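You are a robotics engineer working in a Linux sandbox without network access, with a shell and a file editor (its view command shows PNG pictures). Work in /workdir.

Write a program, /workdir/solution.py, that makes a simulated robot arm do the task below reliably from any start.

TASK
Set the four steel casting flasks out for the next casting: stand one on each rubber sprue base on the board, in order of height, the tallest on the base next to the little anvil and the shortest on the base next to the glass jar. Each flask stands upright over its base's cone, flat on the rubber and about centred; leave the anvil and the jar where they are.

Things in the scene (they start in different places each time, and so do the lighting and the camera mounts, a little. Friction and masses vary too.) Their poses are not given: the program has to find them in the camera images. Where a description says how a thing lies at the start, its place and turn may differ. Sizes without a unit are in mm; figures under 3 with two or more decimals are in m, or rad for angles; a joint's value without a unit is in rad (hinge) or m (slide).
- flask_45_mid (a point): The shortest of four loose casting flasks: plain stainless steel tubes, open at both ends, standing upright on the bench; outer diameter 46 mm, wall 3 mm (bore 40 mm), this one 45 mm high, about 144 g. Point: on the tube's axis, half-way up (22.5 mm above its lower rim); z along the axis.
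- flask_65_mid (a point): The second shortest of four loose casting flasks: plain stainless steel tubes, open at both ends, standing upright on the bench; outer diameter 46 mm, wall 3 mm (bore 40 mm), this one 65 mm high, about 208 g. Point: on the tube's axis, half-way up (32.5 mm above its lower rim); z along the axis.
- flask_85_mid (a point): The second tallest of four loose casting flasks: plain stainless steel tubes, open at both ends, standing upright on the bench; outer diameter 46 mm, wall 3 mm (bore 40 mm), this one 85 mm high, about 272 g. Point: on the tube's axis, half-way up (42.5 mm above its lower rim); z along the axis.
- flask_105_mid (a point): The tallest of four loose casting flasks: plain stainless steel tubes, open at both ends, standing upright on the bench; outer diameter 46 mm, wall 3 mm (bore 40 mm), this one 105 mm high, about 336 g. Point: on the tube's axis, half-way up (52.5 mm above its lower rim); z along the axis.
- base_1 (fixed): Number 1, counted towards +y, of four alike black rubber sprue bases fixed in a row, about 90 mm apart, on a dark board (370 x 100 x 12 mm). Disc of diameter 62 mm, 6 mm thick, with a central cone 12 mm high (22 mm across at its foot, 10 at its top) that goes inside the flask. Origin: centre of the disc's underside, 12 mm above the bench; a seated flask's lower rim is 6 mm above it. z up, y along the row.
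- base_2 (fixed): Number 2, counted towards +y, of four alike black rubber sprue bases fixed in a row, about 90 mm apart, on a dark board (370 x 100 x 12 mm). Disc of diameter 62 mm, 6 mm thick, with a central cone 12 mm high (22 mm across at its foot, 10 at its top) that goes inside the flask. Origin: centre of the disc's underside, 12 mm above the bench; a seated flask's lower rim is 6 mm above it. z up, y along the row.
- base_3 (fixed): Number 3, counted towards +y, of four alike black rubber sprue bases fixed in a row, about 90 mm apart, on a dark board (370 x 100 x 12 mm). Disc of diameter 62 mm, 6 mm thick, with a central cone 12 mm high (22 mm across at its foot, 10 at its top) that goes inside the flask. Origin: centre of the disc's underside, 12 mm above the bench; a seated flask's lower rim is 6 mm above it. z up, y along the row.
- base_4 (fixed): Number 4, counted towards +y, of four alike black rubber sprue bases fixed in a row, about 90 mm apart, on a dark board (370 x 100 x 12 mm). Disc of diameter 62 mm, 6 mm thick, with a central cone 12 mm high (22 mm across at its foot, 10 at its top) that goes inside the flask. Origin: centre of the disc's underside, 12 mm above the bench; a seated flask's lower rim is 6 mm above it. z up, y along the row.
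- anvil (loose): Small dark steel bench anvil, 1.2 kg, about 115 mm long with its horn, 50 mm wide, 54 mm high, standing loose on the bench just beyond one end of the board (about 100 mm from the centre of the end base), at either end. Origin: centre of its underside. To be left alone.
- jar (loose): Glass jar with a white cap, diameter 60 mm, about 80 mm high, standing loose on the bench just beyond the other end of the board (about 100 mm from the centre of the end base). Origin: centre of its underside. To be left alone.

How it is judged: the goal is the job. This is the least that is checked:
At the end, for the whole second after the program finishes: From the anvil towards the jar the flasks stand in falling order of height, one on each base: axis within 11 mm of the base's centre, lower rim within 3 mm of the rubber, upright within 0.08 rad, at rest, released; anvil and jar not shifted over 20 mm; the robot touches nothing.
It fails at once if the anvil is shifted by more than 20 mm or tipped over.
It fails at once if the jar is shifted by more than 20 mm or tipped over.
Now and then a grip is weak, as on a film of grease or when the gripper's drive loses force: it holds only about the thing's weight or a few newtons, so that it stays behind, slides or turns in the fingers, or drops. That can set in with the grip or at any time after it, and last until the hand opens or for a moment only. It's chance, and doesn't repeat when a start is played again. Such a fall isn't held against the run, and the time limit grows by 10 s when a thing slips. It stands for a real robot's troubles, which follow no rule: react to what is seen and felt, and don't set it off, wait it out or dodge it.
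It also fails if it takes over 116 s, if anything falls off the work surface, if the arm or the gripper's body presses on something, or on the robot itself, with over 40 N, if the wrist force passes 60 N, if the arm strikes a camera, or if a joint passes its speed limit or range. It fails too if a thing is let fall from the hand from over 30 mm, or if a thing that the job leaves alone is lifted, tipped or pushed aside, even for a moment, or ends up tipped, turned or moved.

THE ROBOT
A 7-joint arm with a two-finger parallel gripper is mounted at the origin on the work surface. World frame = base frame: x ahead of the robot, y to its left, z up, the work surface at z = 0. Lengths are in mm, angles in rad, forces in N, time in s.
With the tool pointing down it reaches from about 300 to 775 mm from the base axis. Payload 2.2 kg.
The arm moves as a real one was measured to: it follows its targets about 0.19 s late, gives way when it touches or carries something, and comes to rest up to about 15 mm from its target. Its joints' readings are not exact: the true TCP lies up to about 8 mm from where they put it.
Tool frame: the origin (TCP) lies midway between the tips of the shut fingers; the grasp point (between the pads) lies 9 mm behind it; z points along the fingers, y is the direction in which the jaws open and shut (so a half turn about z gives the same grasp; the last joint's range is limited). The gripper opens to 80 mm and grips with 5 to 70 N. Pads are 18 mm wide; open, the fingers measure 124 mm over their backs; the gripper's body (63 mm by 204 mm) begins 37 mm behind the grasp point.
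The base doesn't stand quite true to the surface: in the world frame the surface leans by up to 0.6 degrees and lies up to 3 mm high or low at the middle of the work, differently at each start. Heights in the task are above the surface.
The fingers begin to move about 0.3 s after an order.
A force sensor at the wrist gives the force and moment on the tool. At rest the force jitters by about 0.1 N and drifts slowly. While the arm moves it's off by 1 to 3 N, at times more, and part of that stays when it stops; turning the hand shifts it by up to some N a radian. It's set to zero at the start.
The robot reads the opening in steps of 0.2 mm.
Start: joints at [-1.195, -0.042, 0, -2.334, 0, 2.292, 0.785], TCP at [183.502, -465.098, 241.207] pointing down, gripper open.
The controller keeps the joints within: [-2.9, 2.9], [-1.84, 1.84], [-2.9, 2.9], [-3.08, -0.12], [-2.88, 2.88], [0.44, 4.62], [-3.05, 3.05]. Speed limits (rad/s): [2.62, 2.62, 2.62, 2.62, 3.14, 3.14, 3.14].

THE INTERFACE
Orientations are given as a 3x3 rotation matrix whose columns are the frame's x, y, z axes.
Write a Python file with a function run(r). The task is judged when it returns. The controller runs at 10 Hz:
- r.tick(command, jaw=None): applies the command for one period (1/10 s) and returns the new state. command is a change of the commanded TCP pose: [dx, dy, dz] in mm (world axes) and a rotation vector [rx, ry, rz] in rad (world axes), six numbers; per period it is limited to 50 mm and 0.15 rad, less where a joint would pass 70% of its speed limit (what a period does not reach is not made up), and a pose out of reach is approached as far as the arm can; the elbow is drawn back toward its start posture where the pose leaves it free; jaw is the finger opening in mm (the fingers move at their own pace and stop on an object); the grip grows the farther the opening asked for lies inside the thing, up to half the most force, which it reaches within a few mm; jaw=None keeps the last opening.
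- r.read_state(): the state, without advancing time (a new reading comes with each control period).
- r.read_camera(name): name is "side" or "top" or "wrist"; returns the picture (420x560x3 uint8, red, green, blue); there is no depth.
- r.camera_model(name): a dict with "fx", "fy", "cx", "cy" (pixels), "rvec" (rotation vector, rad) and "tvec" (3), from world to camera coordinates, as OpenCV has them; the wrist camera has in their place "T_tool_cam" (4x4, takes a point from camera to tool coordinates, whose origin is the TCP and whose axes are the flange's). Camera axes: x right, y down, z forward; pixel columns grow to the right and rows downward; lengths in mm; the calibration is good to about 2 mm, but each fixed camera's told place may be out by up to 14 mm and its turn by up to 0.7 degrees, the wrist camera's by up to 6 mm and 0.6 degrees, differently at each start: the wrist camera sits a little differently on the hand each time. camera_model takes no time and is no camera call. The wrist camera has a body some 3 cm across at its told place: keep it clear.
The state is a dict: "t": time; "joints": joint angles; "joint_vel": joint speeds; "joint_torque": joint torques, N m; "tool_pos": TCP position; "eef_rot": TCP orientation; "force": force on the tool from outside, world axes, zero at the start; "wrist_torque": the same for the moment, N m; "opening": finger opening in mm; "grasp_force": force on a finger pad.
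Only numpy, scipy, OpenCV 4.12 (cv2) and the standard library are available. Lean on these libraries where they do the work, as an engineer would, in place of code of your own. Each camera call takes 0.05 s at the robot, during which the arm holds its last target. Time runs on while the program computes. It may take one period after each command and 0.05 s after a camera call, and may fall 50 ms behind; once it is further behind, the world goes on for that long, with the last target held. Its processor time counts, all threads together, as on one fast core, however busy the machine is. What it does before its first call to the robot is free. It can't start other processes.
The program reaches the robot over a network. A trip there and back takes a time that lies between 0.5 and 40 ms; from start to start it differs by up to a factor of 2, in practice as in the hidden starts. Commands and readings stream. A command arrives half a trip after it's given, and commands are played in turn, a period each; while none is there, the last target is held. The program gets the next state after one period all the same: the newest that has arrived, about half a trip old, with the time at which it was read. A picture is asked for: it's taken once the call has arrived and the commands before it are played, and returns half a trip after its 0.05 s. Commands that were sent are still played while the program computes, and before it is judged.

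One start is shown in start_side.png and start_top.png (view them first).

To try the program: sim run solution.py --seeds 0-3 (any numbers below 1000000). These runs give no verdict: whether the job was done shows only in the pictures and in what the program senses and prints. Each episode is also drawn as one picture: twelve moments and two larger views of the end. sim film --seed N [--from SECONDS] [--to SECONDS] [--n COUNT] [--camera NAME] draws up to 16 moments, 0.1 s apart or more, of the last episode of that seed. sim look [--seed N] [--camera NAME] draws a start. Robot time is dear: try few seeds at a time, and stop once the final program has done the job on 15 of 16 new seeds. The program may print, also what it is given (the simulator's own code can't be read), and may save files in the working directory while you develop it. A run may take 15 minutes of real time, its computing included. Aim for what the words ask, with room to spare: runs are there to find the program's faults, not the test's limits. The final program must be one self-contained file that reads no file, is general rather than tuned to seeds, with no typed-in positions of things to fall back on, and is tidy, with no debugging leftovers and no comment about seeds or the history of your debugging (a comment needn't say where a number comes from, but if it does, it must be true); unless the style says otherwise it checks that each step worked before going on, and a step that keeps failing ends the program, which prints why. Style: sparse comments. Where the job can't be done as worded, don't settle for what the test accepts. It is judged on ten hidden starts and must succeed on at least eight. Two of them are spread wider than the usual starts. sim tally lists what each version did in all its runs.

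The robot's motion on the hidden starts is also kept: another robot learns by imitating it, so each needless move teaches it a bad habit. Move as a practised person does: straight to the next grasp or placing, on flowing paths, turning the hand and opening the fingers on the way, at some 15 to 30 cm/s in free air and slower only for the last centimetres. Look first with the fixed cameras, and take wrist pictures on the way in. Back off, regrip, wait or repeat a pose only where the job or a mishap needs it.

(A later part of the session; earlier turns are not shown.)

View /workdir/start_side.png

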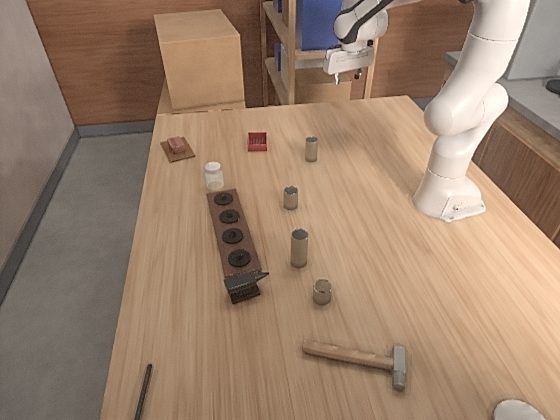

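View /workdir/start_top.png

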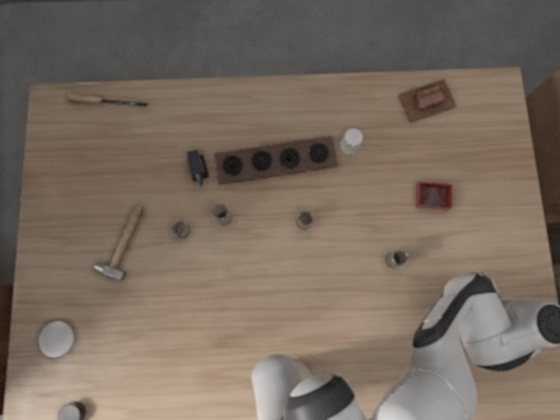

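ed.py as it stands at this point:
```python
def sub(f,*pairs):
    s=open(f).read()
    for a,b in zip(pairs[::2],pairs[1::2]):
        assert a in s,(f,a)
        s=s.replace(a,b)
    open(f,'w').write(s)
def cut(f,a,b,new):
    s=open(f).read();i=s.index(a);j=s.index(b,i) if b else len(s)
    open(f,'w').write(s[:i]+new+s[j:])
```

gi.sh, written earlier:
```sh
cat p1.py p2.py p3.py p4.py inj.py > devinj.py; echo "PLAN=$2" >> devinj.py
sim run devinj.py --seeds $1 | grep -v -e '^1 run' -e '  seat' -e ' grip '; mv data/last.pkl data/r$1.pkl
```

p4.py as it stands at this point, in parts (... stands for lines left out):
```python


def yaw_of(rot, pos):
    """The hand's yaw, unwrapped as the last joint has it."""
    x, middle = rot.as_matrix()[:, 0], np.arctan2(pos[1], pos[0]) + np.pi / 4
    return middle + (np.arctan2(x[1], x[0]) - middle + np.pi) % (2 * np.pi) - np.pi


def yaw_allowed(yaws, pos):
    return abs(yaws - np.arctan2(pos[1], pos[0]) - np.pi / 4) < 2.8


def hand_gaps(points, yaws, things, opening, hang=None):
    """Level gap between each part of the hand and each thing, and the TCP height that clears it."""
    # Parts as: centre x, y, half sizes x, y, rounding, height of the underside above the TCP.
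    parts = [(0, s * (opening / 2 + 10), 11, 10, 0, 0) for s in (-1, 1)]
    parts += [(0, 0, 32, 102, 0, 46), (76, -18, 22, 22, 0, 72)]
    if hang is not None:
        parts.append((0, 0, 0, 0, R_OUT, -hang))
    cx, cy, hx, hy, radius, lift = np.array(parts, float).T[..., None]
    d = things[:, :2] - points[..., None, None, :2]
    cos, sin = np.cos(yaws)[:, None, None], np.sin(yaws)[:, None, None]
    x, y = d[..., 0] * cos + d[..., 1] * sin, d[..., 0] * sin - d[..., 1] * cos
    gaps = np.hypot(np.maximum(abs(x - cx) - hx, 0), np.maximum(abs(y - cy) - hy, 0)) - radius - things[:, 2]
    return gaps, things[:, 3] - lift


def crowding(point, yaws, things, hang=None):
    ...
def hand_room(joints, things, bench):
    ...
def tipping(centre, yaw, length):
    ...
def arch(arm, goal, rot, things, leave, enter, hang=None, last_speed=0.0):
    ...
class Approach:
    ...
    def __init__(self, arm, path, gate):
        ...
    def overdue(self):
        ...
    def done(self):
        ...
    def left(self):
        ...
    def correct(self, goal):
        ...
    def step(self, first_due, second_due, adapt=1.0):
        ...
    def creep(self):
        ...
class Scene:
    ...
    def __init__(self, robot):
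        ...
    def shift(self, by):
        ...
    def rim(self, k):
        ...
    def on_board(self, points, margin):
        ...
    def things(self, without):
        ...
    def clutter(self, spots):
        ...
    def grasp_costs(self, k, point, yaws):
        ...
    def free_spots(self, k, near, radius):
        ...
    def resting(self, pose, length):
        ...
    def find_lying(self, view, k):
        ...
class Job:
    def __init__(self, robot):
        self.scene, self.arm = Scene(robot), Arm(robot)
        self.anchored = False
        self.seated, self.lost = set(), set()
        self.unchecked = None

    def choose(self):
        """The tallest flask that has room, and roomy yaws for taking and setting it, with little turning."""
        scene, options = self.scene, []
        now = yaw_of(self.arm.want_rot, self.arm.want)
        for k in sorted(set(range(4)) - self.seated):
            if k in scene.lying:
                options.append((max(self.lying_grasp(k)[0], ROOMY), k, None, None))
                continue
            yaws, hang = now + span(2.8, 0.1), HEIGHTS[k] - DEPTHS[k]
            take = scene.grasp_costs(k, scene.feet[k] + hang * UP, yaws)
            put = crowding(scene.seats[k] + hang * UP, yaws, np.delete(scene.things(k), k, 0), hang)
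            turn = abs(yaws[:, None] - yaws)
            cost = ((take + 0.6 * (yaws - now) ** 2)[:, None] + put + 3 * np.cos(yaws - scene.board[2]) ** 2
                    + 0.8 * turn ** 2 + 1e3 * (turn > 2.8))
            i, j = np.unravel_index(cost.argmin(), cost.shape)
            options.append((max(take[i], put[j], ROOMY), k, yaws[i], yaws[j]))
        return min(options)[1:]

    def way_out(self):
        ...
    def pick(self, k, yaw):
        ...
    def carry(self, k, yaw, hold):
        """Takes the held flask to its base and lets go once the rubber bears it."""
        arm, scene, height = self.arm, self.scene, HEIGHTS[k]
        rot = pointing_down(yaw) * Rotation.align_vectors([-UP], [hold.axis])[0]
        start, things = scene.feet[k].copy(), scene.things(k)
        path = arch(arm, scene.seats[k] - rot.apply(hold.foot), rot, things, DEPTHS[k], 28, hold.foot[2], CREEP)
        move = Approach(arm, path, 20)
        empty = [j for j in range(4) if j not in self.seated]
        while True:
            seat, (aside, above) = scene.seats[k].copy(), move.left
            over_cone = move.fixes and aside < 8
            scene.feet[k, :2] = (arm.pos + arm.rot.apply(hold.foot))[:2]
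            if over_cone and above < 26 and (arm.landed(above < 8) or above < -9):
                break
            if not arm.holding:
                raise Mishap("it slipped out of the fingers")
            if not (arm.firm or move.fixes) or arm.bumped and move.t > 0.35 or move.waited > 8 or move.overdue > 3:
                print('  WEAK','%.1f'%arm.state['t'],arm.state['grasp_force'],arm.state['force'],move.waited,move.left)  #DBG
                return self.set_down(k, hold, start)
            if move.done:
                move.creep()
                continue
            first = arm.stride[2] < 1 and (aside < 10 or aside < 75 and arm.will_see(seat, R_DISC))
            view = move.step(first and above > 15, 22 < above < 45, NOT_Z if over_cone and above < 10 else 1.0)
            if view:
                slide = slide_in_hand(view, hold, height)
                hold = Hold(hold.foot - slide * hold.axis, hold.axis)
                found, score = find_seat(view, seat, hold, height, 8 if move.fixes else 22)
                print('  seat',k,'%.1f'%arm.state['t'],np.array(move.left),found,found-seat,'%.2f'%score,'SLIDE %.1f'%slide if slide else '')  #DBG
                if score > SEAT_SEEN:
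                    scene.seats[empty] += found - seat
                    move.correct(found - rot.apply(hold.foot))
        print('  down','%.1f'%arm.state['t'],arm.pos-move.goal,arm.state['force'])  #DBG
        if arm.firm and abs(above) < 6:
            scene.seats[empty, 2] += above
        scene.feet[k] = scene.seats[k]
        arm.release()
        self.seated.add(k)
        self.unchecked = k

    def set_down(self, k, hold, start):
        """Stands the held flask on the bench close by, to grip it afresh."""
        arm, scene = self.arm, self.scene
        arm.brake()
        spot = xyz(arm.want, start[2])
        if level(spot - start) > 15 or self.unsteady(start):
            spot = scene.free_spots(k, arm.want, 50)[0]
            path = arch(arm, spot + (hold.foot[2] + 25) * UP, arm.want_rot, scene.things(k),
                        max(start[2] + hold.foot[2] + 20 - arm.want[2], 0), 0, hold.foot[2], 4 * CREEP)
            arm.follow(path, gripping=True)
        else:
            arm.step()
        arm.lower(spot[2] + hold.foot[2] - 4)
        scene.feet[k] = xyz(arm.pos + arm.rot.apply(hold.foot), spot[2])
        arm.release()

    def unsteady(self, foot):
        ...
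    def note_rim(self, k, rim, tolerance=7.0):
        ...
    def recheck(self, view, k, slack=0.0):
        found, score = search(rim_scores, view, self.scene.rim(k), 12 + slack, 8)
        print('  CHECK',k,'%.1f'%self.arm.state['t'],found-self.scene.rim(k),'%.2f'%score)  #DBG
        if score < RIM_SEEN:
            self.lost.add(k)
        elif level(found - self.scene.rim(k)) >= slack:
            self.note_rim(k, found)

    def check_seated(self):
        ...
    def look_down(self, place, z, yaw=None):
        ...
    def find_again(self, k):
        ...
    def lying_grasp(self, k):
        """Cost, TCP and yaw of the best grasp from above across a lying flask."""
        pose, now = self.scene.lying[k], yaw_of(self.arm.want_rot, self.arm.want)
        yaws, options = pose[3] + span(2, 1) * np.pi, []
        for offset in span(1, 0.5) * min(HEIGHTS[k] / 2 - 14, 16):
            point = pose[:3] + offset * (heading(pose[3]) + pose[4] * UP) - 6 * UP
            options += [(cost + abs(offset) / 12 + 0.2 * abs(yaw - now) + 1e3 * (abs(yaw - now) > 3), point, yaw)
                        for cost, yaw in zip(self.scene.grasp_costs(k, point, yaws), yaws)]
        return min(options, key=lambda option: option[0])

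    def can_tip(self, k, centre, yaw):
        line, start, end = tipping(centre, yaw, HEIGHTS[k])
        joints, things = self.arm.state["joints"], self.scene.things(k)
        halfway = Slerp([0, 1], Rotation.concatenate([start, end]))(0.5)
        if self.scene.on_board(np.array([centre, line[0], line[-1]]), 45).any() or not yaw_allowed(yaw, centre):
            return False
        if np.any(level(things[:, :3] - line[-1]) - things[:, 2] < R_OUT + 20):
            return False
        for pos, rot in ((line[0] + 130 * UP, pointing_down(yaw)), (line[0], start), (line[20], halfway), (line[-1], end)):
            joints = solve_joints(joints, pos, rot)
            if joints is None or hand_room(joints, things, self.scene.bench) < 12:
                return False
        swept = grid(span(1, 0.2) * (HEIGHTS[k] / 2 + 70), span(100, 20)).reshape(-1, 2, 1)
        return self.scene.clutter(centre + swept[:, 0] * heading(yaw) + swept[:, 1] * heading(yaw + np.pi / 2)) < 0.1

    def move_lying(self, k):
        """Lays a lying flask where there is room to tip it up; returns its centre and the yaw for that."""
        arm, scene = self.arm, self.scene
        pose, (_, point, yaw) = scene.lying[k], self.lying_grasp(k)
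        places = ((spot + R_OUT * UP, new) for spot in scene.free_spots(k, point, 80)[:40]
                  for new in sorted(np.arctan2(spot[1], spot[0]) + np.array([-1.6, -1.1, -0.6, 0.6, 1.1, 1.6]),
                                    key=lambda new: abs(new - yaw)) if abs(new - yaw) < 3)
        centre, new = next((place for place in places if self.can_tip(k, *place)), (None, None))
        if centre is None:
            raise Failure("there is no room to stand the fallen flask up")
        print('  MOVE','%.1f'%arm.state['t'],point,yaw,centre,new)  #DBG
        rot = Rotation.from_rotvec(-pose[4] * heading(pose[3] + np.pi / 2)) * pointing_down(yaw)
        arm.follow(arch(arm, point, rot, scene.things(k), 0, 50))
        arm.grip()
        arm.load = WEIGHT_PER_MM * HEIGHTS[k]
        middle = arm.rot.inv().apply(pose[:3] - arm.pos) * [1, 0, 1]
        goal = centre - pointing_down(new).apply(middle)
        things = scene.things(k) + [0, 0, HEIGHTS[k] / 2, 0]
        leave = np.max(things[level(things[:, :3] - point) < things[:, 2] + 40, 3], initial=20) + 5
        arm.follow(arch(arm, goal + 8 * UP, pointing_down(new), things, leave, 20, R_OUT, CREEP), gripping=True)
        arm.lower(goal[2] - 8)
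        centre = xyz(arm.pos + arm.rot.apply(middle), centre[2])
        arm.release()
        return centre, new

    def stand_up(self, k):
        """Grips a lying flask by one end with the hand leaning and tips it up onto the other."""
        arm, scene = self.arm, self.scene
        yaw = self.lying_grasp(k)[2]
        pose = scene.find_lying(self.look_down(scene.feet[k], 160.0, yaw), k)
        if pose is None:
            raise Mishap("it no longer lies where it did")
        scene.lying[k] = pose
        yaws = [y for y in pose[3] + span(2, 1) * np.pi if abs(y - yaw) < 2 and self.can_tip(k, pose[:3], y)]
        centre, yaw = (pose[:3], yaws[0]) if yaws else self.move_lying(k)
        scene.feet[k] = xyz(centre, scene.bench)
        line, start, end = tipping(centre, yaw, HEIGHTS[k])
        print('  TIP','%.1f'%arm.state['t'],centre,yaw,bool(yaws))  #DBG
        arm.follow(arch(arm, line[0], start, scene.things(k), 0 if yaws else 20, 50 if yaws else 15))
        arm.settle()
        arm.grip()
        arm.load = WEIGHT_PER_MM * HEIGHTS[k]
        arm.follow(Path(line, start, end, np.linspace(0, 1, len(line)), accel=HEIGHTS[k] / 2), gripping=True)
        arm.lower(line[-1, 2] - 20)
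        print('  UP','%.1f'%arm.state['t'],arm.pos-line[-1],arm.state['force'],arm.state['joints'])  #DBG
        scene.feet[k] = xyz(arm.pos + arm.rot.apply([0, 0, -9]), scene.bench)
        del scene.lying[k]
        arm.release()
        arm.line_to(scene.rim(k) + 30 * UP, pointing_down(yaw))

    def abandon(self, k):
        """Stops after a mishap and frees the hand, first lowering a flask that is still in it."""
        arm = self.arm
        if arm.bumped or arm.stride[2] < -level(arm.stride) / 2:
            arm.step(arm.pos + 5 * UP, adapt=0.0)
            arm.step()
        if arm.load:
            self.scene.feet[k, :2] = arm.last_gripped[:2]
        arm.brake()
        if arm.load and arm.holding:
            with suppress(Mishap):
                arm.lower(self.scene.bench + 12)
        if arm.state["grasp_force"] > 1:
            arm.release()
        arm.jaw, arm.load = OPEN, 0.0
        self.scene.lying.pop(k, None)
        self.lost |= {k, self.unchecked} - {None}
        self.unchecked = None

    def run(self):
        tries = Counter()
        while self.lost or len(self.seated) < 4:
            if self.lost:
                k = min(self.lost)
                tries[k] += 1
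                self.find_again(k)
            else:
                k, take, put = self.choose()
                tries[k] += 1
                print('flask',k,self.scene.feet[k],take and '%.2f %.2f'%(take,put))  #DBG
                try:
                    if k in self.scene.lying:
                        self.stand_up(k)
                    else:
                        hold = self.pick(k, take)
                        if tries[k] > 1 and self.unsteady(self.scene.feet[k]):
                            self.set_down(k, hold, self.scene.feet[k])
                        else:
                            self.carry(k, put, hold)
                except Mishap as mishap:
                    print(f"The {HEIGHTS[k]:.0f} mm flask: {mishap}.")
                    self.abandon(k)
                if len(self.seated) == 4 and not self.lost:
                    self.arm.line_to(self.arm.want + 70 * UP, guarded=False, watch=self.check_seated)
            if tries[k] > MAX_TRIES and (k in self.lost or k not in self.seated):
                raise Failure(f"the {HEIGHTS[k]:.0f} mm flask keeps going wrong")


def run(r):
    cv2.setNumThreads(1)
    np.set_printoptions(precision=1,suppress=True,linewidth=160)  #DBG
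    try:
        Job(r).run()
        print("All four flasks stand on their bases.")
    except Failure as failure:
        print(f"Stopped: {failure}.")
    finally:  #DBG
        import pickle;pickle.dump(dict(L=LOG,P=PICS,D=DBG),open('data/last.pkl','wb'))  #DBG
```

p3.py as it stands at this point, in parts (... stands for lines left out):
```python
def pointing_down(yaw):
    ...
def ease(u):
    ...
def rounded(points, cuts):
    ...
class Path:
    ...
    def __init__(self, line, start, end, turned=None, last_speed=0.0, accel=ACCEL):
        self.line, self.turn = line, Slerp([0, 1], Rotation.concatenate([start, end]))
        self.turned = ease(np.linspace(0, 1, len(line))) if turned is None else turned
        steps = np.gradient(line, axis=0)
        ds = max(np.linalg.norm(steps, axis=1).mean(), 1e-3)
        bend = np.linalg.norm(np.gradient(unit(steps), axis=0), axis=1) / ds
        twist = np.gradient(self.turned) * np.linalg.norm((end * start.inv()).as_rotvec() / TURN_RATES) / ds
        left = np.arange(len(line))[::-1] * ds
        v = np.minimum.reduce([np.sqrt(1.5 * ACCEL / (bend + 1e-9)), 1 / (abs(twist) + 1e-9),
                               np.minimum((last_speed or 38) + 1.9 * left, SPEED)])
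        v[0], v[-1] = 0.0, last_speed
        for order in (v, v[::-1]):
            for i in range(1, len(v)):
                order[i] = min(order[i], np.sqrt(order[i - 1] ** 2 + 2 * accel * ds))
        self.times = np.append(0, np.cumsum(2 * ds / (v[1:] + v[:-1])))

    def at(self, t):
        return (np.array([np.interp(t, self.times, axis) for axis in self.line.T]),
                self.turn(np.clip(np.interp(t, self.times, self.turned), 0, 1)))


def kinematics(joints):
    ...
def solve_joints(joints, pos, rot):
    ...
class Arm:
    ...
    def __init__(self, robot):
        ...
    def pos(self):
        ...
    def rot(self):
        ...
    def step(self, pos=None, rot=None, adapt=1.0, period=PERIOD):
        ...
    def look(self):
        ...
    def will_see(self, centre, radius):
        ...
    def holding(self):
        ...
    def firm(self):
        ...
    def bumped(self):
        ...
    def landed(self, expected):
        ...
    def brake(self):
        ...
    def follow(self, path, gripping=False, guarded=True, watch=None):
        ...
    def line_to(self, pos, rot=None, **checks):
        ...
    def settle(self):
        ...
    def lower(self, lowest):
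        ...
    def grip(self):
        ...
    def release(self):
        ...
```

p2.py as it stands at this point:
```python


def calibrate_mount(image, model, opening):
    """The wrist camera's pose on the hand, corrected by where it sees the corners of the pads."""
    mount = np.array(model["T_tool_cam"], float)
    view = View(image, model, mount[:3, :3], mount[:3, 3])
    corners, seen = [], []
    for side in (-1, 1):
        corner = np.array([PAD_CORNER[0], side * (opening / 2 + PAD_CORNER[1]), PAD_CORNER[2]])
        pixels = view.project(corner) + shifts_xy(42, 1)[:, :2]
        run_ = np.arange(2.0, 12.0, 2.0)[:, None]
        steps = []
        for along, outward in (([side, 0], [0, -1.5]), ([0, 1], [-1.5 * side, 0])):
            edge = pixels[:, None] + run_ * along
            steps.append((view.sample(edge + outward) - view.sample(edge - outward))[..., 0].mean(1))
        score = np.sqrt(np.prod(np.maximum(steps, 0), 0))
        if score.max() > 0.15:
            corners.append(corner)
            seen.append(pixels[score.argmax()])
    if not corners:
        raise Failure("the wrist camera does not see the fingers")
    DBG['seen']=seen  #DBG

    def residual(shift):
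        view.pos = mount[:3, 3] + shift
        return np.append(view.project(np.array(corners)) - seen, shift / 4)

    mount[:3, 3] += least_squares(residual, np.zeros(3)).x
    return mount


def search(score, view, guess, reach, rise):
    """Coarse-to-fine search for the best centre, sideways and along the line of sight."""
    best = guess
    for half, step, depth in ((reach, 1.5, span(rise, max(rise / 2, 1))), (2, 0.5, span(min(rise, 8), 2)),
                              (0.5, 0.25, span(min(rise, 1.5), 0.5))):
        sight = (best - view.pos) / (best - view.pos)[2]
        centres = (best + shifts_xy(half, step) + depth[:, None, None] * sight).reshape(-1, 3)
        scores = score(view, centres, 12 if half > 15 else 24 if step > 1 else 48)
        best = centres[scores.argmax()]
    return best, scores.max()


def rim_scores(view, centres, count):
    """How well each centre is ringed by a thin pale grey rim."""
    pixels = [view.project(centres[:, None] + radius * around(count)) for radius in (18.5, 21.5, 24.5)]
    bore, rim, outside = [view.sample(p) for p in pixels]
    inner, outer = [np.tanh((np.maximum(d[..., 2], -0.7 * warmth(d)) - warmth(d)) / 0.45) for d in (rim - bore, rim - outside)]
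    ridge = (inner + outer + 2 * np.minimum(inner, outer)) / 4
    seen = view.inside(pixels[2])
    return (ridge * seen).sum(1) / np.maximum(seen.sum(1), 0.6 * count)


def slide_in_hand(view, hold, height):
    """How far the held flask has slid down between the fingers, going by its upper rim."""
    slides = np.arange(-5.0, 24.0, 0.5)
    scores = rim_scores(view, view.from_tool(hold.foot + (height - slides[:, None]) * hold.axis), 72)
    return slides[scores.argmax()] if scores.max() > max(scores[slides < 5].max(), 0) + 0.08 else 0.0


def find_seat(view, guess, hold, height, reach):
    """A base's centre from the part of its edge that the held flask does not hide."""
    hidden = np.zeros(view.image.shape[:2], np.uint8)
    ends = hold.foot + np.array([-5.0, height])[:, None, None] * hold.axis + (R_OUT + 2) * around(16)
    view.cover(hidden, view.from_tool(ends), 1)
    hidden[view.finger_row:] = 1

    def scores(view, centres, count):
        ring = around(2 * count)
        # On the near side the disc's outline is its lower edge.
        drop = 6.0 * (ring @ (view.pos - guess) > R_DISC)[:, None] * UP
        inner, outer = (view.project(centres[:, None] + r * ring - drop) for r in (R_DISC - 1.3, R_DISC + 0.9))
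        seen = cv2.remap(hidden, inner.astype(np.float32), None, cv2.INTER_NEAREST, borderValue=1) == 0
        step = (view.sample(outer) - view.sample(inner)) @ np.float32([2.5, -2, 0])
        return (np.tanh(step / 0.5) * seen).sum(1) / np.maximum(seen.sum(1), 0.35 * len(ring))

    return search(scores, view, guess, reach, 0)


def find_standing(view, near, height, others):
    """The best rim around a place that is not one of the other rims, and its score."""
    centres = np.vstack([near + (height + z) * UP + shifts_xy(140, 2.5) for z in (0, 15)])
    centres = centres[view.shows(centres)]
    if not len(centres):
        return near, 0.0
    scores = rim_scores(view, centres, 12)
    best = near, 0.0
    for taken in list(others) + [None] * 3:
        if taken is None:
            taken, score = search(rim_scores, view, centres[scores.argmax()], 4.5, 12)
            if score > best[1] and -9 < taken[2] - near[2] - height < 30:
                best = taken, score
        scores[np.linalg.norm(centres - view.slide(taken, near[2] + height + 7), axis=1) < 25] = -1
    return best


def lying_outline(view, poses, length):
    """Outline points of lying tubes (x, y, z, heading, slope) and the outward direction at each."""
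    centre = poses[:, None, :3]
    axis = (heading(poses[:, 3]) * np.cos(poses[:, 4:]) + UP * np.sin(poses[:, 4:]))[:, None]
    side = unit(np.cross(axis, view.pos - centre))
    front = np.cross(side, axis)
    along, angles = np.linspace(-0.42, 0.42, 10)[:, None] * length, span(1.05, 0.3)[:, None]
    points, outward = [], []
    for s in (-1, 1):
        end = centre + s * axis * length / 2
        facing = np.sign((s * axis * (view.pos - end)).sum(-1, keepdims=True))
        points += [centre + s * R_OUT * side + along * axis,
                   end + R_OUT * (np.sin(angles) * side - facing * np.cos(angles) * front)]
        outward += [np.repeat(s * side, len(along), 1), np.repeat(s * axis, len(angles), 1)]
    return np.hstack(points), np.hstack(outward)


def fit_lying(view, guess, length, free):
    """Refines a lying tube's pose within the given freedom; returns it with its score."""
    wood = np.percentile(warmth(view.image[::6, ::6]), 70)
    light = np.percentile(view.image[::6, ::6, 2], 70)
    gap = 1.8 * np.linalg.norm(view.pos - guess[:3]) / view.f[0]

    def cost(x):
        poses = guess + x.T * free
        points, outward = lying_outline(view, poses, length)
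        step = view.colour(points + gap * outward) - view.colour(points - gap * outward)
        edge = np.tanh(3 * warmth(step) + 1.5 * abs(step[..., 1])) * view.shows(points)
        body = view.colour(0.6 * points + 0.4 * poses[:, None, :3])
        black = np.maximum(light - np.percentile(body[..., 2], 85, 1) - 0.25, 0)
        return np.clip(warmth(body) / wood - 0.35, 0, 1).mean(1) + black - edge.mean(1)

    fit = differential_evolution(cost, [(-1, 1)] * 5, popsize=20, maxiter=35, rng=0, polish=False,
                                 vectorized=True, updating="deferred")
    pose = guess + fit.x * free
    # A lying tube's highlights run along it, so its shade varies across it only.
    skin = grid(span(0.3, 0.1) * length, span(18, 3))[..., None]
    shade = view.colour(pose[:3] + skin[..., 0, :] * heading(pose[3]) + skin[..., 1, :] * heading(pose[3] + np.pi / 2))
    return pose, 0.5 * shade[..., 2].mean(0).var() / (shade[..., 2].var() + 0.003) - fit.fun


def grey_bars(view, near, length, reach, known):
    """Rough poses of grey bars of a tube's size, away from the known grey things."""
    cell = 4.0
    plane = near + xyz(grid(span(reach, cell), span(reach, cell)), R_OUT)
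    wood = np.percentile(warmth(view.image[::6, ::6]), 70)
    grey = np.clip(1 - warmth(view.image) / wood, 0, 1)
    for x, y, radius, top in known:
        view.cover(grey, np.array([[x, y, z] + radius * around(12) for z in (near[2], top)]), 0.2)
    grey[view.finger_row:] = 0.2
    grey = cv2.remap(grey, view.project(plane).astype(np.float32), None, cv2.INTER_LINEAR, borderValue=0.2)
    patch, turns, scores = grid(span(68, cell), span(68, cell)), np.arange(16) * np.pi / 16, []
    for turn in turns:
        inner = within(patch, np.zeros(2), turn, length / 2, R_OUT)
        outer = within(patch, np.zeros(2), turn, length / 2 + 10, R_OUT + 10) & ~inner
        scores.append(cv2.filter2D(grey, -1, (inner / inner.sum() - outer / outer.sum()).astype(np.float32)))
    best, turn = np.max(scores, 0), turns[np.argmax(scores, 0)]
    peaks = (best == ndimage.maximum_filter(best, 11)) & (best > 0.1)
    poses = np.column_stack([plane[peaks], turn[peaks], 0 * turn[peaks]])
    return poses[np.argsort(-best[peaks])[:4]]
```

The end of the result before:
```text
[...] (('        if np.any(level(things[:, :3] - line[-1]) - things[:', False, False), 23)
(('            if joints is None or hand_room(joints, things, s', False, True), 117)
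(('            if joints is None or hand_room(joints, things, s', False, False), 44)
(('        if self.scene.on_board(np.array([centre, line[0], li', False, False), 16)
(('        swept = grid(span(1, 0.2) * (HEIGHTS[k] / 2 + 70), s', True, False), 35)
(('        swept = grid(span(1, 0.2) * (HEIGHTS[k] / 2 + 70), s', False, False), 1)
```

```bash
cd /workdir; python3 - <<'E'
from ed import *
s=open('p4.py').read();a=s.index('def yaw_of');b=s.index('def hand_gaps');blk=s[a:b];open('p4.py','w').write(s[:a]+s[b:])
sub('p3.py',"def ease(",blk+"def ease(",
"        self.line, self.turn = line, Slerp([0, 1], Rotation.concatenate([start, end]))\n","""        self.line, self.start = line, start
        self.spin = (yaw_of(end, line[-1]) - yaw_of(start, line[0])) * UP
        self.tilt = (Rotation.from_rotvec(-self.spin) * end * start.inv()).as_rotvec()
""","(end * start.inv()).as_rotvec() / TURN_RATES","(self.spin + self.tilt) / TURN_RATES",
"""        return (np.array([np.interp(t, self.times, axis) for axis in self.line.T]),
                self.turn(np.clip(np.interp(t, self.times, self.turned), 0, 1)))""","""        u = np.interp(t, self.times, self.turned)
        return (np.array([np.interp(t, self.times, axis) for axis in self.line.T]),
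                Rotation.from_rotvec(u * self.spin) * Rotation.from_rotvec(u * self.tilt) * self.start)""")
sub('p4.py'," + 1e3 * (turn > 2.8)",""," + 1e3 * (abs(yaw - now) > 3)","",
"""        joints, things = self.arm.state["joints"], self.scene.things(k)
""","""        joints, things = np.array(self.arm.state["joints"]), self.scene.things(k)
        joints[6] -= yaw - yaw_of(self.arm.rot, self.arm.pos)
""","scene.seats[empty, 2] += above","scene.seats[empty, 2] += 0.6 * above","12 + slack, 8)","12 + 2 * slack, 8)",
"self.seated, self.lost = set(), set()","self.seated, self.lost, self.put_off = set(), set(), set()",
"max(self.lying_grasp(k)[0], ROOMY), k","max(self.lying_grasp(k)[0], ROOMY) + 100 * (k in self.put_off), k")
cut('p4.py',"    def move_lying","        print('  MOVE'",'''    def tipping_place(self, k):
        """Centre and yaw with which a lying flask can be tipped up, if possible where it lies; None if nowhere."""
        pose, (_, point, now) = self.scene.lying[k], self.lying_grasp(k)
        places = [(pose[:3], yaw) for yaw in (now, now - np.pi, now + np.pi)]
        for spot in self.scene.free_spots(k, point, 80):
            if level(spot) > 390:
                yaws = np.arctan2(spot[1], spot[0]) + np.array([-2.1, -1.6, -1.1, -0.6, 0.6, 1.1, 1.6, 2.1])
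                places += [(spot + R_OUT * UP, yaw) for yaw in yaws[np.argsort(abs(yaws - now))]]
        return next((place for place in places[:320] if self.can_tip(k, *place)), None)

    def move_lying(self, k, centre, new):
        """Lays a lying flask down elsewhere, along a new yaw; returns where its centre came to be."""
        arm, scene = self.arm, self.scene
        pose, (_, point, yaw) = scene.lying[k], self.lying_grasp(k)
''')
sub('p4.py',"        return centre, new\n","        return centre\n","bool(yaws)","in_place","0 if yaws else 20, 50 if yaws else 15","*((0, 50) if in_place else (20, 15))")
cut('p4.py',"        yaws = [y for y in pose[3]","        scene.feet[k] = xyz(centre",'''        place = self.tipping_place(k)
        if place is None:
            if k in self.put_off:
                raise Failure("there is no room to stand the fallen flask up")
            return self.put_off.add(k)
        centre, yaw = place
        in_place = np.array_equal(centre, pose[:3])
        if not in_place:
            centre = self.move_lying(k, centre, yaw)
''')
E
f() { bash gi.sh "$@" | grep -v ' rim'; }; f 15 "{0:('drop',19)}"; f 12 "{1:('drop',8)}"; f 5 "{1:('drop',11)}"
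```

```text
seed 15: ran (61.57 s, 1.59 s of it while the program computed)
  peaks (forces smoothed over 0.04 s; joint_speed as a share of its limit): {'wrist_N': 10.32, 'joint_speed': 0.39}
  printed:
    flask 0 [508.3 349.1   0. ] -1.40 -1.70
      WEAK 8.4 0.0 [-0.4 -1.6  0.9] 0 (np.float64(93.06398940150115), np.float64(55.914475440513385))
    The 105 mm flask: it slipped out of the fingers.
      CHECK 1 10.6 [-18.6 -16.7 -10.5] 0.72
      FIND 0 10.6 [ 494.  -102.8  133. ] 0.19
        bar [546.6 -71.1  47.4] 2.80 -0.33 -0.07
        bar [ 469.9 -136.7   30.3] 2.64 -0.14 0.08
        bar [575.2 -77.3  44.2] -0.08 -0.28 -0.03
      CHECK 1 13.1 [ 3.  -4.1  3. ] 0.84
      CHECK 3 13.1 [  2.2 -11.9  -5. ] 0.77
      FIND 0 13.1 [458.3 -20.2 110.5] 0.14
        bar [ 458.9 -170.6   23.7] 1.00 0.04 0.74
        bar [ 577.6 -174.2   37.6] 2.92 0.31 -0.10
        bar [ 553.9 -136.7   49.9] 1.41 -0.17 -0.30
        bar [538.5 -85.   39.5] 3.23 -0.16 -0.07
    flask 1 [ 433.  -110.7  -10.5] -0.79 -1.59
      down 19.8 [ 0.5 -0.8 -2.9] [-1.5 -0.2  0.4]
    flask 0 [ 458.9 -170.6    0. ] None
      CHECK 1 20.9 [ 0.5 -3.4  4. ] 0.78
        bar [ 455.8 -166.1   21.6] 0.99 0.03 0.87
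      MOVE 22.6 [ 464.6 -152.7   16.1] -2.1524411186016605 [ 384.6 -352.7   23. ] 0.8578069871264071
      TIP 30.5 [ 384.5 -353.    23. ] 0.8578069871264071 False
      UP 38.9 [  2.6   0.4 -11. ] [-1.2  0.2  0.5] [-0.3  0.5 -0.2 -2.2 -0.7  2.3  0. ]
    flask 0 [ 437.7 -294.1    0. ] 1.16 1.36
      down 45.5 [ 0.1 -0.4 -0.1] [-2.9 -0.8  2.5]
    flask 2 [ 402.3 -238.6    0. ] 0.56 1.26
      CHECK 0 46.6 [-0.5 -1.9  0.5] 0.76
      down 52.8 [ 0.2 -1.   0.6] [-4.  -0.9  2.8]
    flask 3 [462.1  62.8   0. ] 2.06 1.56
      CHECK 2 53.9 [-1.4 -1.2  1.5] 0.78
      down 58.7 [-0.8 -0.3  1.7] [-2.2 -2.   1.1]
      CHECK 3 59.8 [-0.3  0.1  3. ] 0.80
    All four flasks stand on their bases.
seed 15 drawn, picture: /workdir/pics/film_64_15.png
seed 12: ran (56.18 s, 0.58 s of it while the program computed)
  peaks (forces smoothed over 0.04 s; joint_speed as a share of its limit): {'wrist_N': 9.27, 'joint_speed': 0.41}
  printed:
    flask 0 [541.3 -90.1   0. ] -1.50 -1.70
      down 7.0 [-0.6 -0.1  1.9] [-1.8  0.9  1.1]
    flask 1 [336.9 356.3   0.5] -1.20 -1.60
      CHECK 0 8.1 [-0.6  0.3 -1. ] 0.90
      WEAK 13.3 0.0 [ 0.4 -1.6 -1.8] 0 (np.float64(397.10195347500576), np.float64(26.66615868817162))
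    The 85 mm flask: it slipped out of the fingers.
      FIND 1 15.8 [437.5 335.6 113. ] 0.13
        bar [327.6 260.9  22. ] 0.64 0.00 0.87
    flask 1 [327.6 260.9   0.5] None
        bar [324.9 258.9  22. ] 0.62 -0.03 0.81
      MOVE 18.4 [324.9 258.9  16. ] 0.6232155644643967 [324.9 258.9  23.5] 2.272815194961961
      TIP 24.2 [325.  259.6  23.5] 2.272815194961961 False
      UP 32.5 [ -0.7   3.2 -10.1] [ 0.4  0.7 -0.1] [ 1.1  0.3 -0.1 -2.5 -0.8  2.4  0.2]
    flask 1 [280.7 314.2   0.5] 1.77 1.47
      down 40.3 [-1.1  2.8  0.9] [-2.1  1.   1.5]
    flask 2 [ 479.4 -182.5    0.5] 1.47 1.47
      CHECK 1 41.4 [-2.1  4.   1.5] 0.87
      down 47.5 [ 0.1 -0.3  0.4] [-0.3  0.1  0.2]
    flask 3 [536.3  86.7   0.5] 1.97 1.57
      CHECK 2 48.5 [-1.5  0.   0. ] 0.87
      down 53.4 [-0.2  0.2  0.6] [-2.2 -0.8  2.1]
      CHECK 3 54.4 [-0.2  0.6 -0.5] 0.85
    All four flasks stand on their bases.
seed 12 drawn, picture: /workdir/pics/film_65_12.png
seed 5: ran (56.15 s, 0.79 s of it while the program computed)
  peaks (forces smoothed over 0.04 s; joint_speed as a share of its limit): {'wrist_N': 9.92, 'joint_speed': 0.45}
  printed:
    flask 0 [ 497.9 -169.9    0. ] -1.40 -1.60
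      down 7.0 [-0.3 -1.8  1.7] [-0.3 -0.  -0.2]
    flask 1 [570.8 180.3  -0.5] -1.70 -1.70
      CHECK 0 8.1 [-0.8 -1.9 -0.5] 0.86
    The 85 mm flask: it slipped out of the fingers.
      FIND 1 15.1 [656.8  43.1  85. ] 0.21
        bar [464.7  86.3  24. ] 1.65 0.03 0.74
        bar [672.6 -21.7  47.7] 0.20 -0.34 0.00
    flask 2 [519.5 -79.   -0.5] -1.10 -1.60
      down 20.8 [-0.2  0.   2.1] [-0.9 -1.   1.1]
    flask 1 [464.7  86.3  -0.5] None
      CHECK 2 21.9 [-0.6 -0.7 -0.5] 0.92
        bar [479.6  91.9  23.9] 1.67 -0.03 0.95
      MOVE 23.8 [481.2  76.   18.3] -1.4668235914533845 [401.2 -44.   22.5] 1.4907845176343366
      TIP 31.5 [402.2 -44.1  22.5] 1.4907845176343366 False
      UP 40.0 [ 0.9  3.6 -9.8] [-6.6 -0.3 18.5] [ 0.3  0.3 -0.1 -2.5 -0.8  2.4  0.2]
    flask 1 [408.5  26.7  -0.5] 1.49 1.49
      down 46.8 [-0.1  0.5 -0.7] [-0.9 -2.4  0.3]
    flask 3 [439.6 104.   -0.5] 1.49 1.49
      CHECK 1 47.9 [ 0.1  1.1 -1. ] 0.92
      down 53.3 [-0.4 -0.   2.7] [-1.3 -3.4  1.4]
      CHECK 3 54.3 [0.5 0.  0. ] 0.89
    All four flasks stand on their bases.
seed 5 drawn, picture: /workdir/pics/film_66_5.png
```

```bash
cd /workdir; python3 - <<'E'
from ed import *
sub('p2.py',"-9 < taken","-13 < taken","run_","stretch")
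sub('p4.py',"""        arm.brake()
        spot =""","""        print(f"The {HEIGHTS[k]:.0f} mm flask: setting it down for a new grip.")
        arm.brake()
        spot =""","""keeps going wrong")
""","""keeps going wrong")
        errors = level(self.scene.feet - self.scene.seats).round(1)
        print(f"All four flasks stand on their bases, {errors} mm off centre.")
""","""        print("All four flasks stand on their bases.")
""","")
E
cat > mk.sh <<'E'
cat p1.py p2.py p3.py p4.py | grep -v '#DBG' > solution.py
E
bash mk.sh; python3 -m pyflakes solution.py; awk 'length>120{print FILENAME":"NR": "length}' solution.py; wc -l solution.py; sed -n '1,130p' solution.py; sed -n '/^class Job/,$p' solution.py
```

```text
solution.py:325: 127
solution.py:708: 139
solution.py:711: 132
solution.py:830: 122
solution.py:1056: 123
1175 solution.py
"""Stand four casting flasks on their sprue bases, tallest by the anvil, shortest by the jar."""
from collections import Counter, deque, namedtuple
from contextlib import suppress

import cv2
import numpy as np
from scipy import ndimage
from scipy.optimize import differential_evolution, least_squares, linear_sum_assignment
from scipy.spatial.transform import Rotation, Slerp

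HEIGHTS = (105.0, 85.0, 65.0, 45.0)
R_OUT, R_IN, R_DISC = 23.0, 20.0, 31.0
BOARD_L, BOARD_W, BOARD_TOP, SEAT, PITCH = 370.0, 100.0, 12.0, 18.0, 90.0
PAD_CORNER = (7.5, 0.0, -0.5)
PERIOD, PICTURE_AGE = 0.1, 0.055
SPEED, ACCEL, TURN_RATES = 260.0, 500.0, np.array([0.5, 0.5, 1.1])
LINKS = ((0, 333, 0), (0, 0, -1), (0, 316, 1), (82.5, 0, 1), (-82.5, 384, -1), (0, 0, 1), (88, 0, 1))
TOOL_LENGTH = 219.6
DEAD_BAND = np.array([1.5, 8, 1.5, 7, 14, 17, 15]) * 1e-3
EXTRA_LAG = np.array([0, 65, 0, 65, 15, 90, 10]) * 1e-3
GIVE = 4.5e-6  # rad per N mm
LAGS = np.array([0.16, 0.24, 0.32])
MAX_OFFSET = np.array([12, 12, 12, 0.03, 0.03, 0.03])
DEPTHS = (27.0, 27.0, 26.0, 21.0)
OPEN, SHUT = 72.0, 32.0
CLUTTER_TOP, CREEP, BUMP, WEIGHT_PER_MM = 48.0, 20.0, 18.0, 0.0314
FIRM, ROOMY, MAX_TRIES = 25.0, 7.0, 10
RIM_SEEN, SEAT_SEEN, TUBE_SEEN = 0.4, 0.17, 0.5
LEAN, END_GRIP = np.radians(57), 18.0
JOINT_RANGE = np.array([[-2.9, -1.84, -2.9, -3.08, -2.88, 0.44, -3.05], [2.9, 1.84, 2.9, -0.12, 2.88, 4.62, 3.05]])
NOT_Z = np.array([1, 1, 0, 1, 1, 1])
UP = np.array([0.0, 0.0, 1.0])

# A held flask's lower end and its axis, in tool coordinates.
Hold = namedtuple("Hold", "foot axis")


class Failure(Exception):
    """Ends the job."""


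class Mishap(Exception):
    """A step went wrong; its flask has to be looked for again."""


def xyz(xy, z):
    xy = np.asarray(xy, float)[..., :2]
    return np.concatenate([xy, np.broadcast_to(z, xy.shape[:-1])[..., None]], -1)


def level(v):
    return np.hypot(v[..., 0], v[..., 1])


def heading(a):
    return np.stack([np.cos(a), np.sin(a), np.zeros_like(a)], -1)


def grid(*axes):
    return np.stack(np.meshgrid(*axes, indexing="ij"), -1)


def span(half, step):
    return np.arange(-half, half + step / 2, step)


def shifts_xy(half, step):
    return xyz(grid(span(half, step), span(half, step)).reshape(-1, 2), 0.0)


def unit(v):
    return v / np.maximum(np.linalg.norm(v, axis=-1, keepdims=True), 1e-9)


def limited(v, length):
    return v * min(1.0, length / max(np.linalg.norm(v), 1e-9))


def around(n):
    return heading(np.arange(n) * 2 * np.pi / n)


class View:
    """A picture in log colour with its camera; rot's columns are the camera's axes."""

    def __init__(self, image, model, rot=None, pos=None):
        if rot is None:
            rot = Rotation.from_rotvec(np.ravel(model["rvec"])).as_matrix().T
            pos = -rot @ np.ravel(model["tvec"])
        self.rot, self.pos = rot, pos
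        self.f = np.array([model["fx"], model["fy"]])
        self.c = np.array([model["cx"], model["cy"]])
        self.image = cv2.GaussianBlur(cv2.log(image.astype(np.float32) + 12), (0, 0), 0.7)

    def project(self, points):
        p = (points - self.pos) @ self.rot
        return p[..., :2] / np.maximum(p[..., 2:], 1.0) * self.f + self.c

    def ray(self, pixel):
        return xyz((pixel - self.c) / self.f, 1.0) @ self.rot.T

    def slide(self, point, z):
        """The point at height z on the line of sight through point."""
        return self.pos + (point - self.pos) * (z - self.pos[2]) / (point[2] - self.pos[2])

    def inside(self, pixels, margin=3):
        return np.all((pixels >= margin) & (pixels < np.array(self.image.shape[1::-1]) - 1 - margin), -1)

    def sample(self, pixels):
        table = pixels.astype(np.float32).reshape(-1, pixels.shape[-2], 2)
        out = cv2.remap(self.image, table, None, cv2.INTER_LINEAR, borderMode=cv2.BORDER_REPLICATE)
        return out.reshape(pixels.shape[:-1] + (3,))

    def colour(self, points):
        return self.sample(self.project(points))

    def cover(self, mask, points, value):
        cv2.fillConvexPoly(mask, cv2.convexHull(self.project(points.reshape(-1, 3)).astype(np.int32)), value)

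    def normals(self, points, tangents):
        t = unit(self.project(points + tangents) - self.project(points))
        return t[..., ::-1] * [1, -1]

    def contrast(self, points, tangents, shifts):
        """Colour step across an outline, for each shift of it and each of its points."""
        n = self.normals(points, tangents)
        pixels = self.project(points + shifts[:, None])
        return self.sample(pixels + n) - self.sample(pixels - n)


class Job:
    def __init__(self, robot):
        self.scene, self.arm = Scene(robot), Arm(robot)
        self.anchored = False
        self.seated, self.lost, self.put_off = set(), set(), set()
        self.unchecked = None

    def choose(self):
        """The tallest flask that has room, and roomy yaws for taking and setting it, with little turning."""
        scene, options = self.scene, []
        now = yaw_of(self.arm.want_rot, self.arm.want)
        for k in sorted(set(range(4)) - self.seated):
            if k in scene.lying:
                options.append((max(self.lying_grasp(k)[0], ROOMY) + 100 * (k in self.put_off), k, None, None))
                continue
            yaws, hang = now + span(2.8, 0.1), HEIGHTS[k] - DEPTHS[k]
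            take = scene.grasp_costs(k, scene.feet[k] + hang * UP, yaws)
            put = crowding(scene.seats[k] + hang * UP, yaws, np.delete(scene.things(k), k, 0), hang)
            turn = abs(yaws[:, None] - yaws)
            cost = ((take + 0.6 * (yaws - now) ** 2)[:, None] + put + 3 * np.cos(yaws - scene.board[2]) ** 2
                    + 0.8 * turn ** 2)
            i, j = np.unravel_index(cost.argmin(), cost.shape)
            options.append((max(take[i], put[j], ROOMY), k, yaws[i], yaws[j]))
        return min(options)[1:]

    def way_out(self):
        """How far the hand must rise before its fingers are clear of the flask between them."""
        things = self.scene.things(None)
        between = level(things[:, :3] - self.arm.want) < 30
        return np.max(things[between, 3] + 4 - self.arm.want[2], initial=0)

    def pick(self, k, yaw):
        """Grips a standing flask, correcting the approach by wrist pictures of its rim."""
        arm, scene, depth = self.arm, self.scene, DEPTHS[k]
        regrip = level(scene.feet[k] - arm.want) < 30
        enter = depth + (12 if regrip else 25 if self.anchored else 45)
        path = arch(arm, scene.rim(k) - depth * UP, pointing_down(yaw), scene.things(k), self.way_out(), enter)
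        move = Approach(arm, path, depth + 10)
        while not move.done:
            rim, (aside, above) = scene.rim(k), move.left
            first = above > depth and (aside < 10 or aside < 85 and arm.will_see(rim, R_OUT))
            view = move.step(first, above < depth + 38 and not regrip)
            self.check_seated()
            if arm.bumped and move.t > 0.35:
                raise Mishap("the hand met something on its way in")
            if move.waited > 8:
                raise Mishap("it is not where it was expected")
            if view:
                found, score = search(rim_scores, view, rim, *((8, 4) if move.fixes else (27, 10)))
                if score > RIM_SEEN:
                    if not self.anchored:
                        scene.shift(found - rim)
                    scene.feet[k] = found - HEIGHTS[k] * UP
                    move.correct(found - depth * UP)
        self.anchored = True
        arm.grip()
        arm.load = WEIGHT_PER_MM * HEIGHTS[k]
        # The jaws centre the flask and square it along their own direction.
        foot, axis = arm.rot.inv().apply([scene.feet[k] - arm.pos, UP]) * [1, 0, 1]
        return Hold(foot, unit(axis))

    def carry(self, k, yaw, hold):
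        """Takes the held flask to its base and lets go once the rubber bears it."""
        arm, scene, height = self.arm, self.scene, HEIGHTS[k]
        rot = pointing_down(yaw) * Rotation.align_vectors([-UP], [hold.axis])[0]
        start, things = scene.feet[k].copy(), scene.things(k)
        path = arch(arm, scene.seats[k] - rot.apply(hold.foot), rot, things, DEPTHS[k], 28, hold.foot[2], CREEP)
        move = Approach(arm, path, 20)
        empty = [j for j in range(4) if j not in self.seated]
        while True:
            seat, (aside, above) = scene.seats[k].copy(), move.left
            over_cone = move.fixes and aside < 8
            scene.feet[k, :2] = (arm.pos + arm.rot.apply(hold.foot))[:2]
            if over_cone and above < 26 and (arm.landed(above < 8) or above < -9):
                break
            if not arm.holding:
                raise Mishap("it slipped out of the fingers")
            if not (arm.firm or move.fixes) or arm.bumped and move.t > 0.35 or move.waited > 8 or move.overdue > 3:
                return self.set_down(k, hold, start)
            if move.done:
                move.creep()
                continue
            first = arm.stride[2] < 1 and (aside < 10 or aside < 75 and arm.will_see(seat, R_DISC))
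            view = move.step(first and above > 15, 22 < above < 45, NOT_Z if over_cone and above < 10 else 1.0)
            if view:
                slide = slide_in_hand(view, hold, height)
                hold = Hold(hold.foot - slide * hold.axis, hold.axis)
                found, score = find_seat(view, seat, hold, height, 8 if move.fixes else 22)
                if score > SEAT_SEEN:
                    scene.seats[empty] += found - seat
                    move.correct(found - rot.apply(hold.foot))
        if arm.firm and abs(above) < 6:
            scene.seats[empty, 2] += 0.6 * above
        scene.feet[k] = scene.seats[k]
        arm.release()
        self.seated.add(k)
        self.unchecked = k

    def set_down(self, k, hold, start):
        """Stands the held flask on the bench close by, to grip it afresh."""
        arm, scene = self.arm, self.scene
        print(f"The {HEIGHTS[k]:.0f} mm flask: setting it down for a new grip.")
        arm.brake()
        spot = xyz(arm.want, start[2])
        if level(spot - start) > 15 or self.unsteady(start):
            spot = scene.free_spots(k, arm.want, 50)[0]
            path = arch(arm, spot + (hold.foot[2] + 25) * UP, arm.want_rot, scene.things(k),
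                        max(start[2] + hold.foot[2] + 20 - arm.want[2], 0), 0, hold.foot[2], 4 * CREEP)
            arm.follow(path, gripping=True)
        else:
            arm.step()
        arm.lower(spot[2] + hold.foot[2] - 4)
        scene.feet[k] = xyz(arm.pos + arm.rot.apply(hold.foot), spot[2])
        arm.release()

    def unsteady(self, foot):
        """Whether a flask standing here may lean on an edge of the board or of a base."""
        return self.scene.on_board(foot, R_OUT - 4) and level(self.scene.seats - foot).min() > 12

    def note_rim(self, k, rim, tolerance=7.0):
        """Records a standing flask and whether it sits well on its base."""
        self.scene.feet[k] = rim - HEIGHTS[k] * UP
        self.scene.lying.pop(k, None)
        self.lost.discard(k)
        error = self.scene.feet[k] - self.scene.seats[k]
        self.seated.discard(k)
        if level(error) < tolerance and abs(error[2]) < 9:
            self.seated.add(k)

    def recheck(self, view, k, slack=0.0):
        found, score = search(rim_scores, view, self.scene.rim(k), 12 + 2 * slack, 8)
        if score < RIM_SEEN:
            self.lost.add(k)
        elif level(found - self.scene.rim(k)) >= slack:
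            self.note_rim(k, found)

    def check_seated(self):
        """Looks at the flask just set on its base, once the rising hand has its rim in view."""
        k = self.unchecked
        if k is not None and self.arm.pos[2] > self.scene.rim(k)[2] - 2:
            self.unchecked = None
            self.recheck(self.arm.look(), k)

    def look_down(self, place, z, yaw=None):
        """Brings the wrist camera over a place, the TCP at height z, and takes a picture."""
        arm = self.arm
        middle = np.arctan2(place[1], place[0]) + np.pi / 4
        rot = pointing_down(np.clip(yaw_of(arm.want_rot, place), middle - 2.7, middle + 2.7) if yaw is None else yaw)
        goal = xyz(place + rot.apply([0.3 * z - 55, 18, 0]), z)
        goal[:2] *= np.clip(level(goal), 320, 720) / level(goal)
        corner = xyz(arm.want, max(z, arm.want[2] + 1))
        cuts = [(max(corner[2] - max(arm.want[2], 125), 0), 0.6 * np.linalg.norm(goal - corner))]
        arm.follow(Path(rounded(np.array([arm.want, corner, goal]), cuts), arm.want_rot, rot),
                   guarded=False, watch=self.check_seated)
        arm.settle()
        return arm.look()

    def find_again(self, k):
        """Looks from above for a flask that has gone astray, and checks its neighbours."""
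        scene = self.scene
        self.seated.discard(k)
        for z in (200.0, 380.0):
            view = self.look_down(scene.feet[k], z)
            others = set(range(4)) - self.lost - set(scene.lying)
            for j in others:
                if view.shows(scene.rim(j) + R_OUT * around(8)).all():
                    self.recheck(view, j, z / 25)
            rim, score = find_standing(view, xyz(scene.feet[k], scene.bench), HEIGHTS[k],
                                       [scene.rim(j) for j in others - self.lost])
            if score > RIM_SEEN + 0.1 and (rim[2] - HEIGHTS[k] - scene.bench < 10 or scene.on_board(rim, R_OUT)):
                return self.note_rim(k, rim, 10.0)
            pose = scene.find_lying(view, k)
            if pose is not None:
                scene.lying[k], scene.feet[k] = pose, xyz(pose, scene.bench)
                return self.lost.discard(k)
        raise Failure(f"the {HEIGHTS[k]:.0f} mm flask is nowhere to be seen")

    def lying_grasp(self, k):
        """Cost, TCP and yaw of the best grasp from above across a lying flask."""
        pose, now = self.scene.lying[k], yaw_of(self.arm.want_rot, self.arm.want)
        yaws, options = pose[3] + span(2, 1) * np.pi, []
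        for offset in span(1, 0.5) * min(HEIGHTS[k] / 2 - 14, 16):
            point = pose[:3] + offset * (heading(pose[3]) + pose[4] * UP) - 6 * UP
            options += [(cost + abs(offset) / 12 + 0.2 * abs(yaw - now), point, yaw)
                        for cost, yaw in zip(self.scene.grasp_costs(k, point, yaws), yaws)]
        return min(options, key=lambda option: option[0])

    def can_tip(self, k, centre, yaw):
        line, start, end = tipping(centre, yaw, HEIGHTS[k])
        joints, things = np.array(self.arm.state["joints"]), self.scene.things(k)
        joints[6] -= yaw - yaw_of(self.arm.rot, self.arm.pos)
        halfway = Slerp([0, 1], Rotation.concatenate([start, end]))(0.5)
        if self.scene.on_board(np.array([centre, line[0], line[-1]]), 45).any() or not yaw_allowed(yaw, centre):
            return False
        if np.any(level(things[:, :3] - line[-1]) - things[:, 2] < R_OUT + 20):
            return False
        for pos, rot in ((line[0] + 130 * UP, pointing_down(yaw)), (line[0], start), (line[20], halfway), (line[-1], end)):
            joints = solve_joints(joints, pos, rot)
            if joints is None or hand_room(joints, things, self.scene.bench) < 12:
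                return False
        swept = grid(span(1, 0.2) * (HEIGHTS[k] / 2 + 70), span(100, 20)).reshape(-1, 2, 1)
        return self.scene.clutter(centre + swept[:, 0] * heading(yaw) + swept[:, 1] * heading(yaw + np.pi / 2)) < 0.1

    def tipping_place(self, k):
        """Centre and yaw with which a lying flask can be tipped up, if possible where it lies; None if nowhere."""
        pose, (_, point, now) = self.scene.lying[k], self.lying_grasp(k)
        places = [(pose[:3], yaw) for yaw in (now, now - np.pi, now + np.pi)]
        for spot in self.scene.free_spots(k, point, 80):
            if level(spot) > 390:
                yaws = np.arctan2(spot[1], spot[0]) + np.array([-2.1, -1.6, -1.1, -0.6, 0.6, 1.1, 1.6, 2.1])
                places += [(spot + R_OUT * UP, yaw) for yaw in yaws[np.argsort(abs(yaws - now))]]
        return next((place for place in places[:320] if self.can_tip(k, *place)), None)

    def move_lying(self, k, centre, new):
        """Lays a lying flask down elsewhere, along a new yaw; returns where its centre came to be."""
        arm, scene = self.arm, self.scene
        pose, (_, point, yaw) = scene.lying[k], self.lying_grasp(k)
        rot = Rotation.from_rotvec(-pose[4] * heading(pose[3] + np.pi / 2)) * pointing_down(yaw)
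        arm.follow(arch(arm, point, rot, scene.things(k), 0, 50))
        arm.grip()
        arm.load = WEIGHT_PER_MM * HEIGHTS[k]
        middle = arm.rot.inv().apply(pose[:3] - arm.pos) * [1, 0, 1]
        goal = centre - pointing_down(new).apply(middle)
        things = scene.things(k) + [0, 0, HEIGHTS[k] / 2, 0]
        leave = np.max(things[level(things[:, :3] - point) < things[:, 2] + 40, 3], initial=20) + 5
        arm.follow(arch(arm, goal + 8 * UP, pointing_down(new), things, leave, 20, R_OUT, CREEP), gripping=True)
        arm.lower(goal[2] - 8)
        centre = xyz(arm.pos + arm.rot.apply(middle), centre[2])
        arm.release()
        return centre

    def stand_up(self, k):
        """Grips a lying flask by one end with the hand leaning and tips it up onto the other."""
        arm, scene = self.arm, self.scene
        yaw = self.lying_grasp(k)[2]
        pose = scene.find_lying(self.look_down(scene.feet[k], 160.0, yaw), k)
        if pose is None:
            raise Mishap("it no longer lies where it did")
        scene.lying[k] = pose
        place = self.tipping_place(k)
        if place is None:
            if k in self.put_off:
                raise Failure("there is no room to stand the fallen flask up")
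            return self.put_off.add(k)
        centre, yaw = place
        in_place = np.array_equal(centre, pose[:3])
        if not in_place:
            centre = self.move_lying(k, centre, yaw)
        scene.feet[k] = xyz(centre, scene.bench)
        line, start, end = tipping(centre, yaw, HEIGHTS[k])
        arm.follow(arch(arm, line[0], start, scene.things(k), *((0, 50) if in_place else (20, 15))))
        arm.settle()
        arm.grip()
        arm.load = WEIGHT_PER_MM * HEIGHTS[k]
        arm.follow(Path(line, start, end, np.linspace(0, 1, len(line)), accel=HEIGHTS[k] / 2), gripping=True)
        arm.lower(line[-1, 2] - 20)
        scene.feet[k] = xyz(arm.pos + arm.rot.apply([0, 0, -9]), scene.bench)
        del scene.lying[k]
        arm.release()
        arm.line_to(scene.rim(k) + 30 * UP, pointing_down(yaw))

    def abandon(self, k):
        """Stops after a mishap and frees the hand, first lowering a flask that is still in it."""
        arm = self.arm
        if arm.bumped or arm.stride[2] < -level(arm.stride) / 2:
            arm.step(arm.pos + 5 * UP, adapt=0.0)
            arm.step()
        if arm.load:
            self.scene.feet[k, :2] = arm.last_gripped[:2]
        arm.brake()
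        if arm.load and arm.holding:
            with suppress(Mishap):
                arm.lower(self.scene.bench + 12)
        if arm.state["grasp_force"] > 1:
            arm.release()
        arm.jaw, arm.load = OPEN, 0.0
        self.scene.lying.pop(k, None)
        self.lost |= {k, self.unchecked} - {None}
        self.unchecked = None

    def run(self):
        tries = Counter()
        while self.lost or len(self.seated) < 4:
            if self.lost:
                k = min(self.lost)
                tries[k] += 1
                self.find_again(k)
            else:
                k, take, put = self.choose()
                tries[k] += 1
                try:
                    if k in self.scene.lying:
                        self.stand_up(k)
                    else:
                        hold = self.pick(k, take)
                        if tries[k] > 1 and self.unsteady(self.scene.feet[k]):
                            self.set_down(k, hold, self.scene.feet[k])
                        else:
                            self.carry(k, put, hold)
                except Mishap as mishap:
                    print(f"The {HEIGHTS[k]:.0f} mm flask: {mishap}.")
                    self.abandon(k)
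                if len(self.seated) == 4 and not self.lost:
                    self.arm.line_to(self.arm.want + 70 * UP, guarded=False, watch=self.check_seated)
            if tries[k] > MAX_TRIES and (k in self.lost or k not in self.seated):
                raise Failure(f"the {HEIGHTS[k]:.0f} mm flask keeps going wrong")
        errors = level(self.scene.feet - self.scene.seats).round(1)
        print(f"All four flasks stand on their bases, {errors} mm off centre.")


def run(r):
    cv2.setNumThreads(1)
    try:
        Job(r).run()
    except Failure as failure:
        print(f"Stopped: {failure}.")
```

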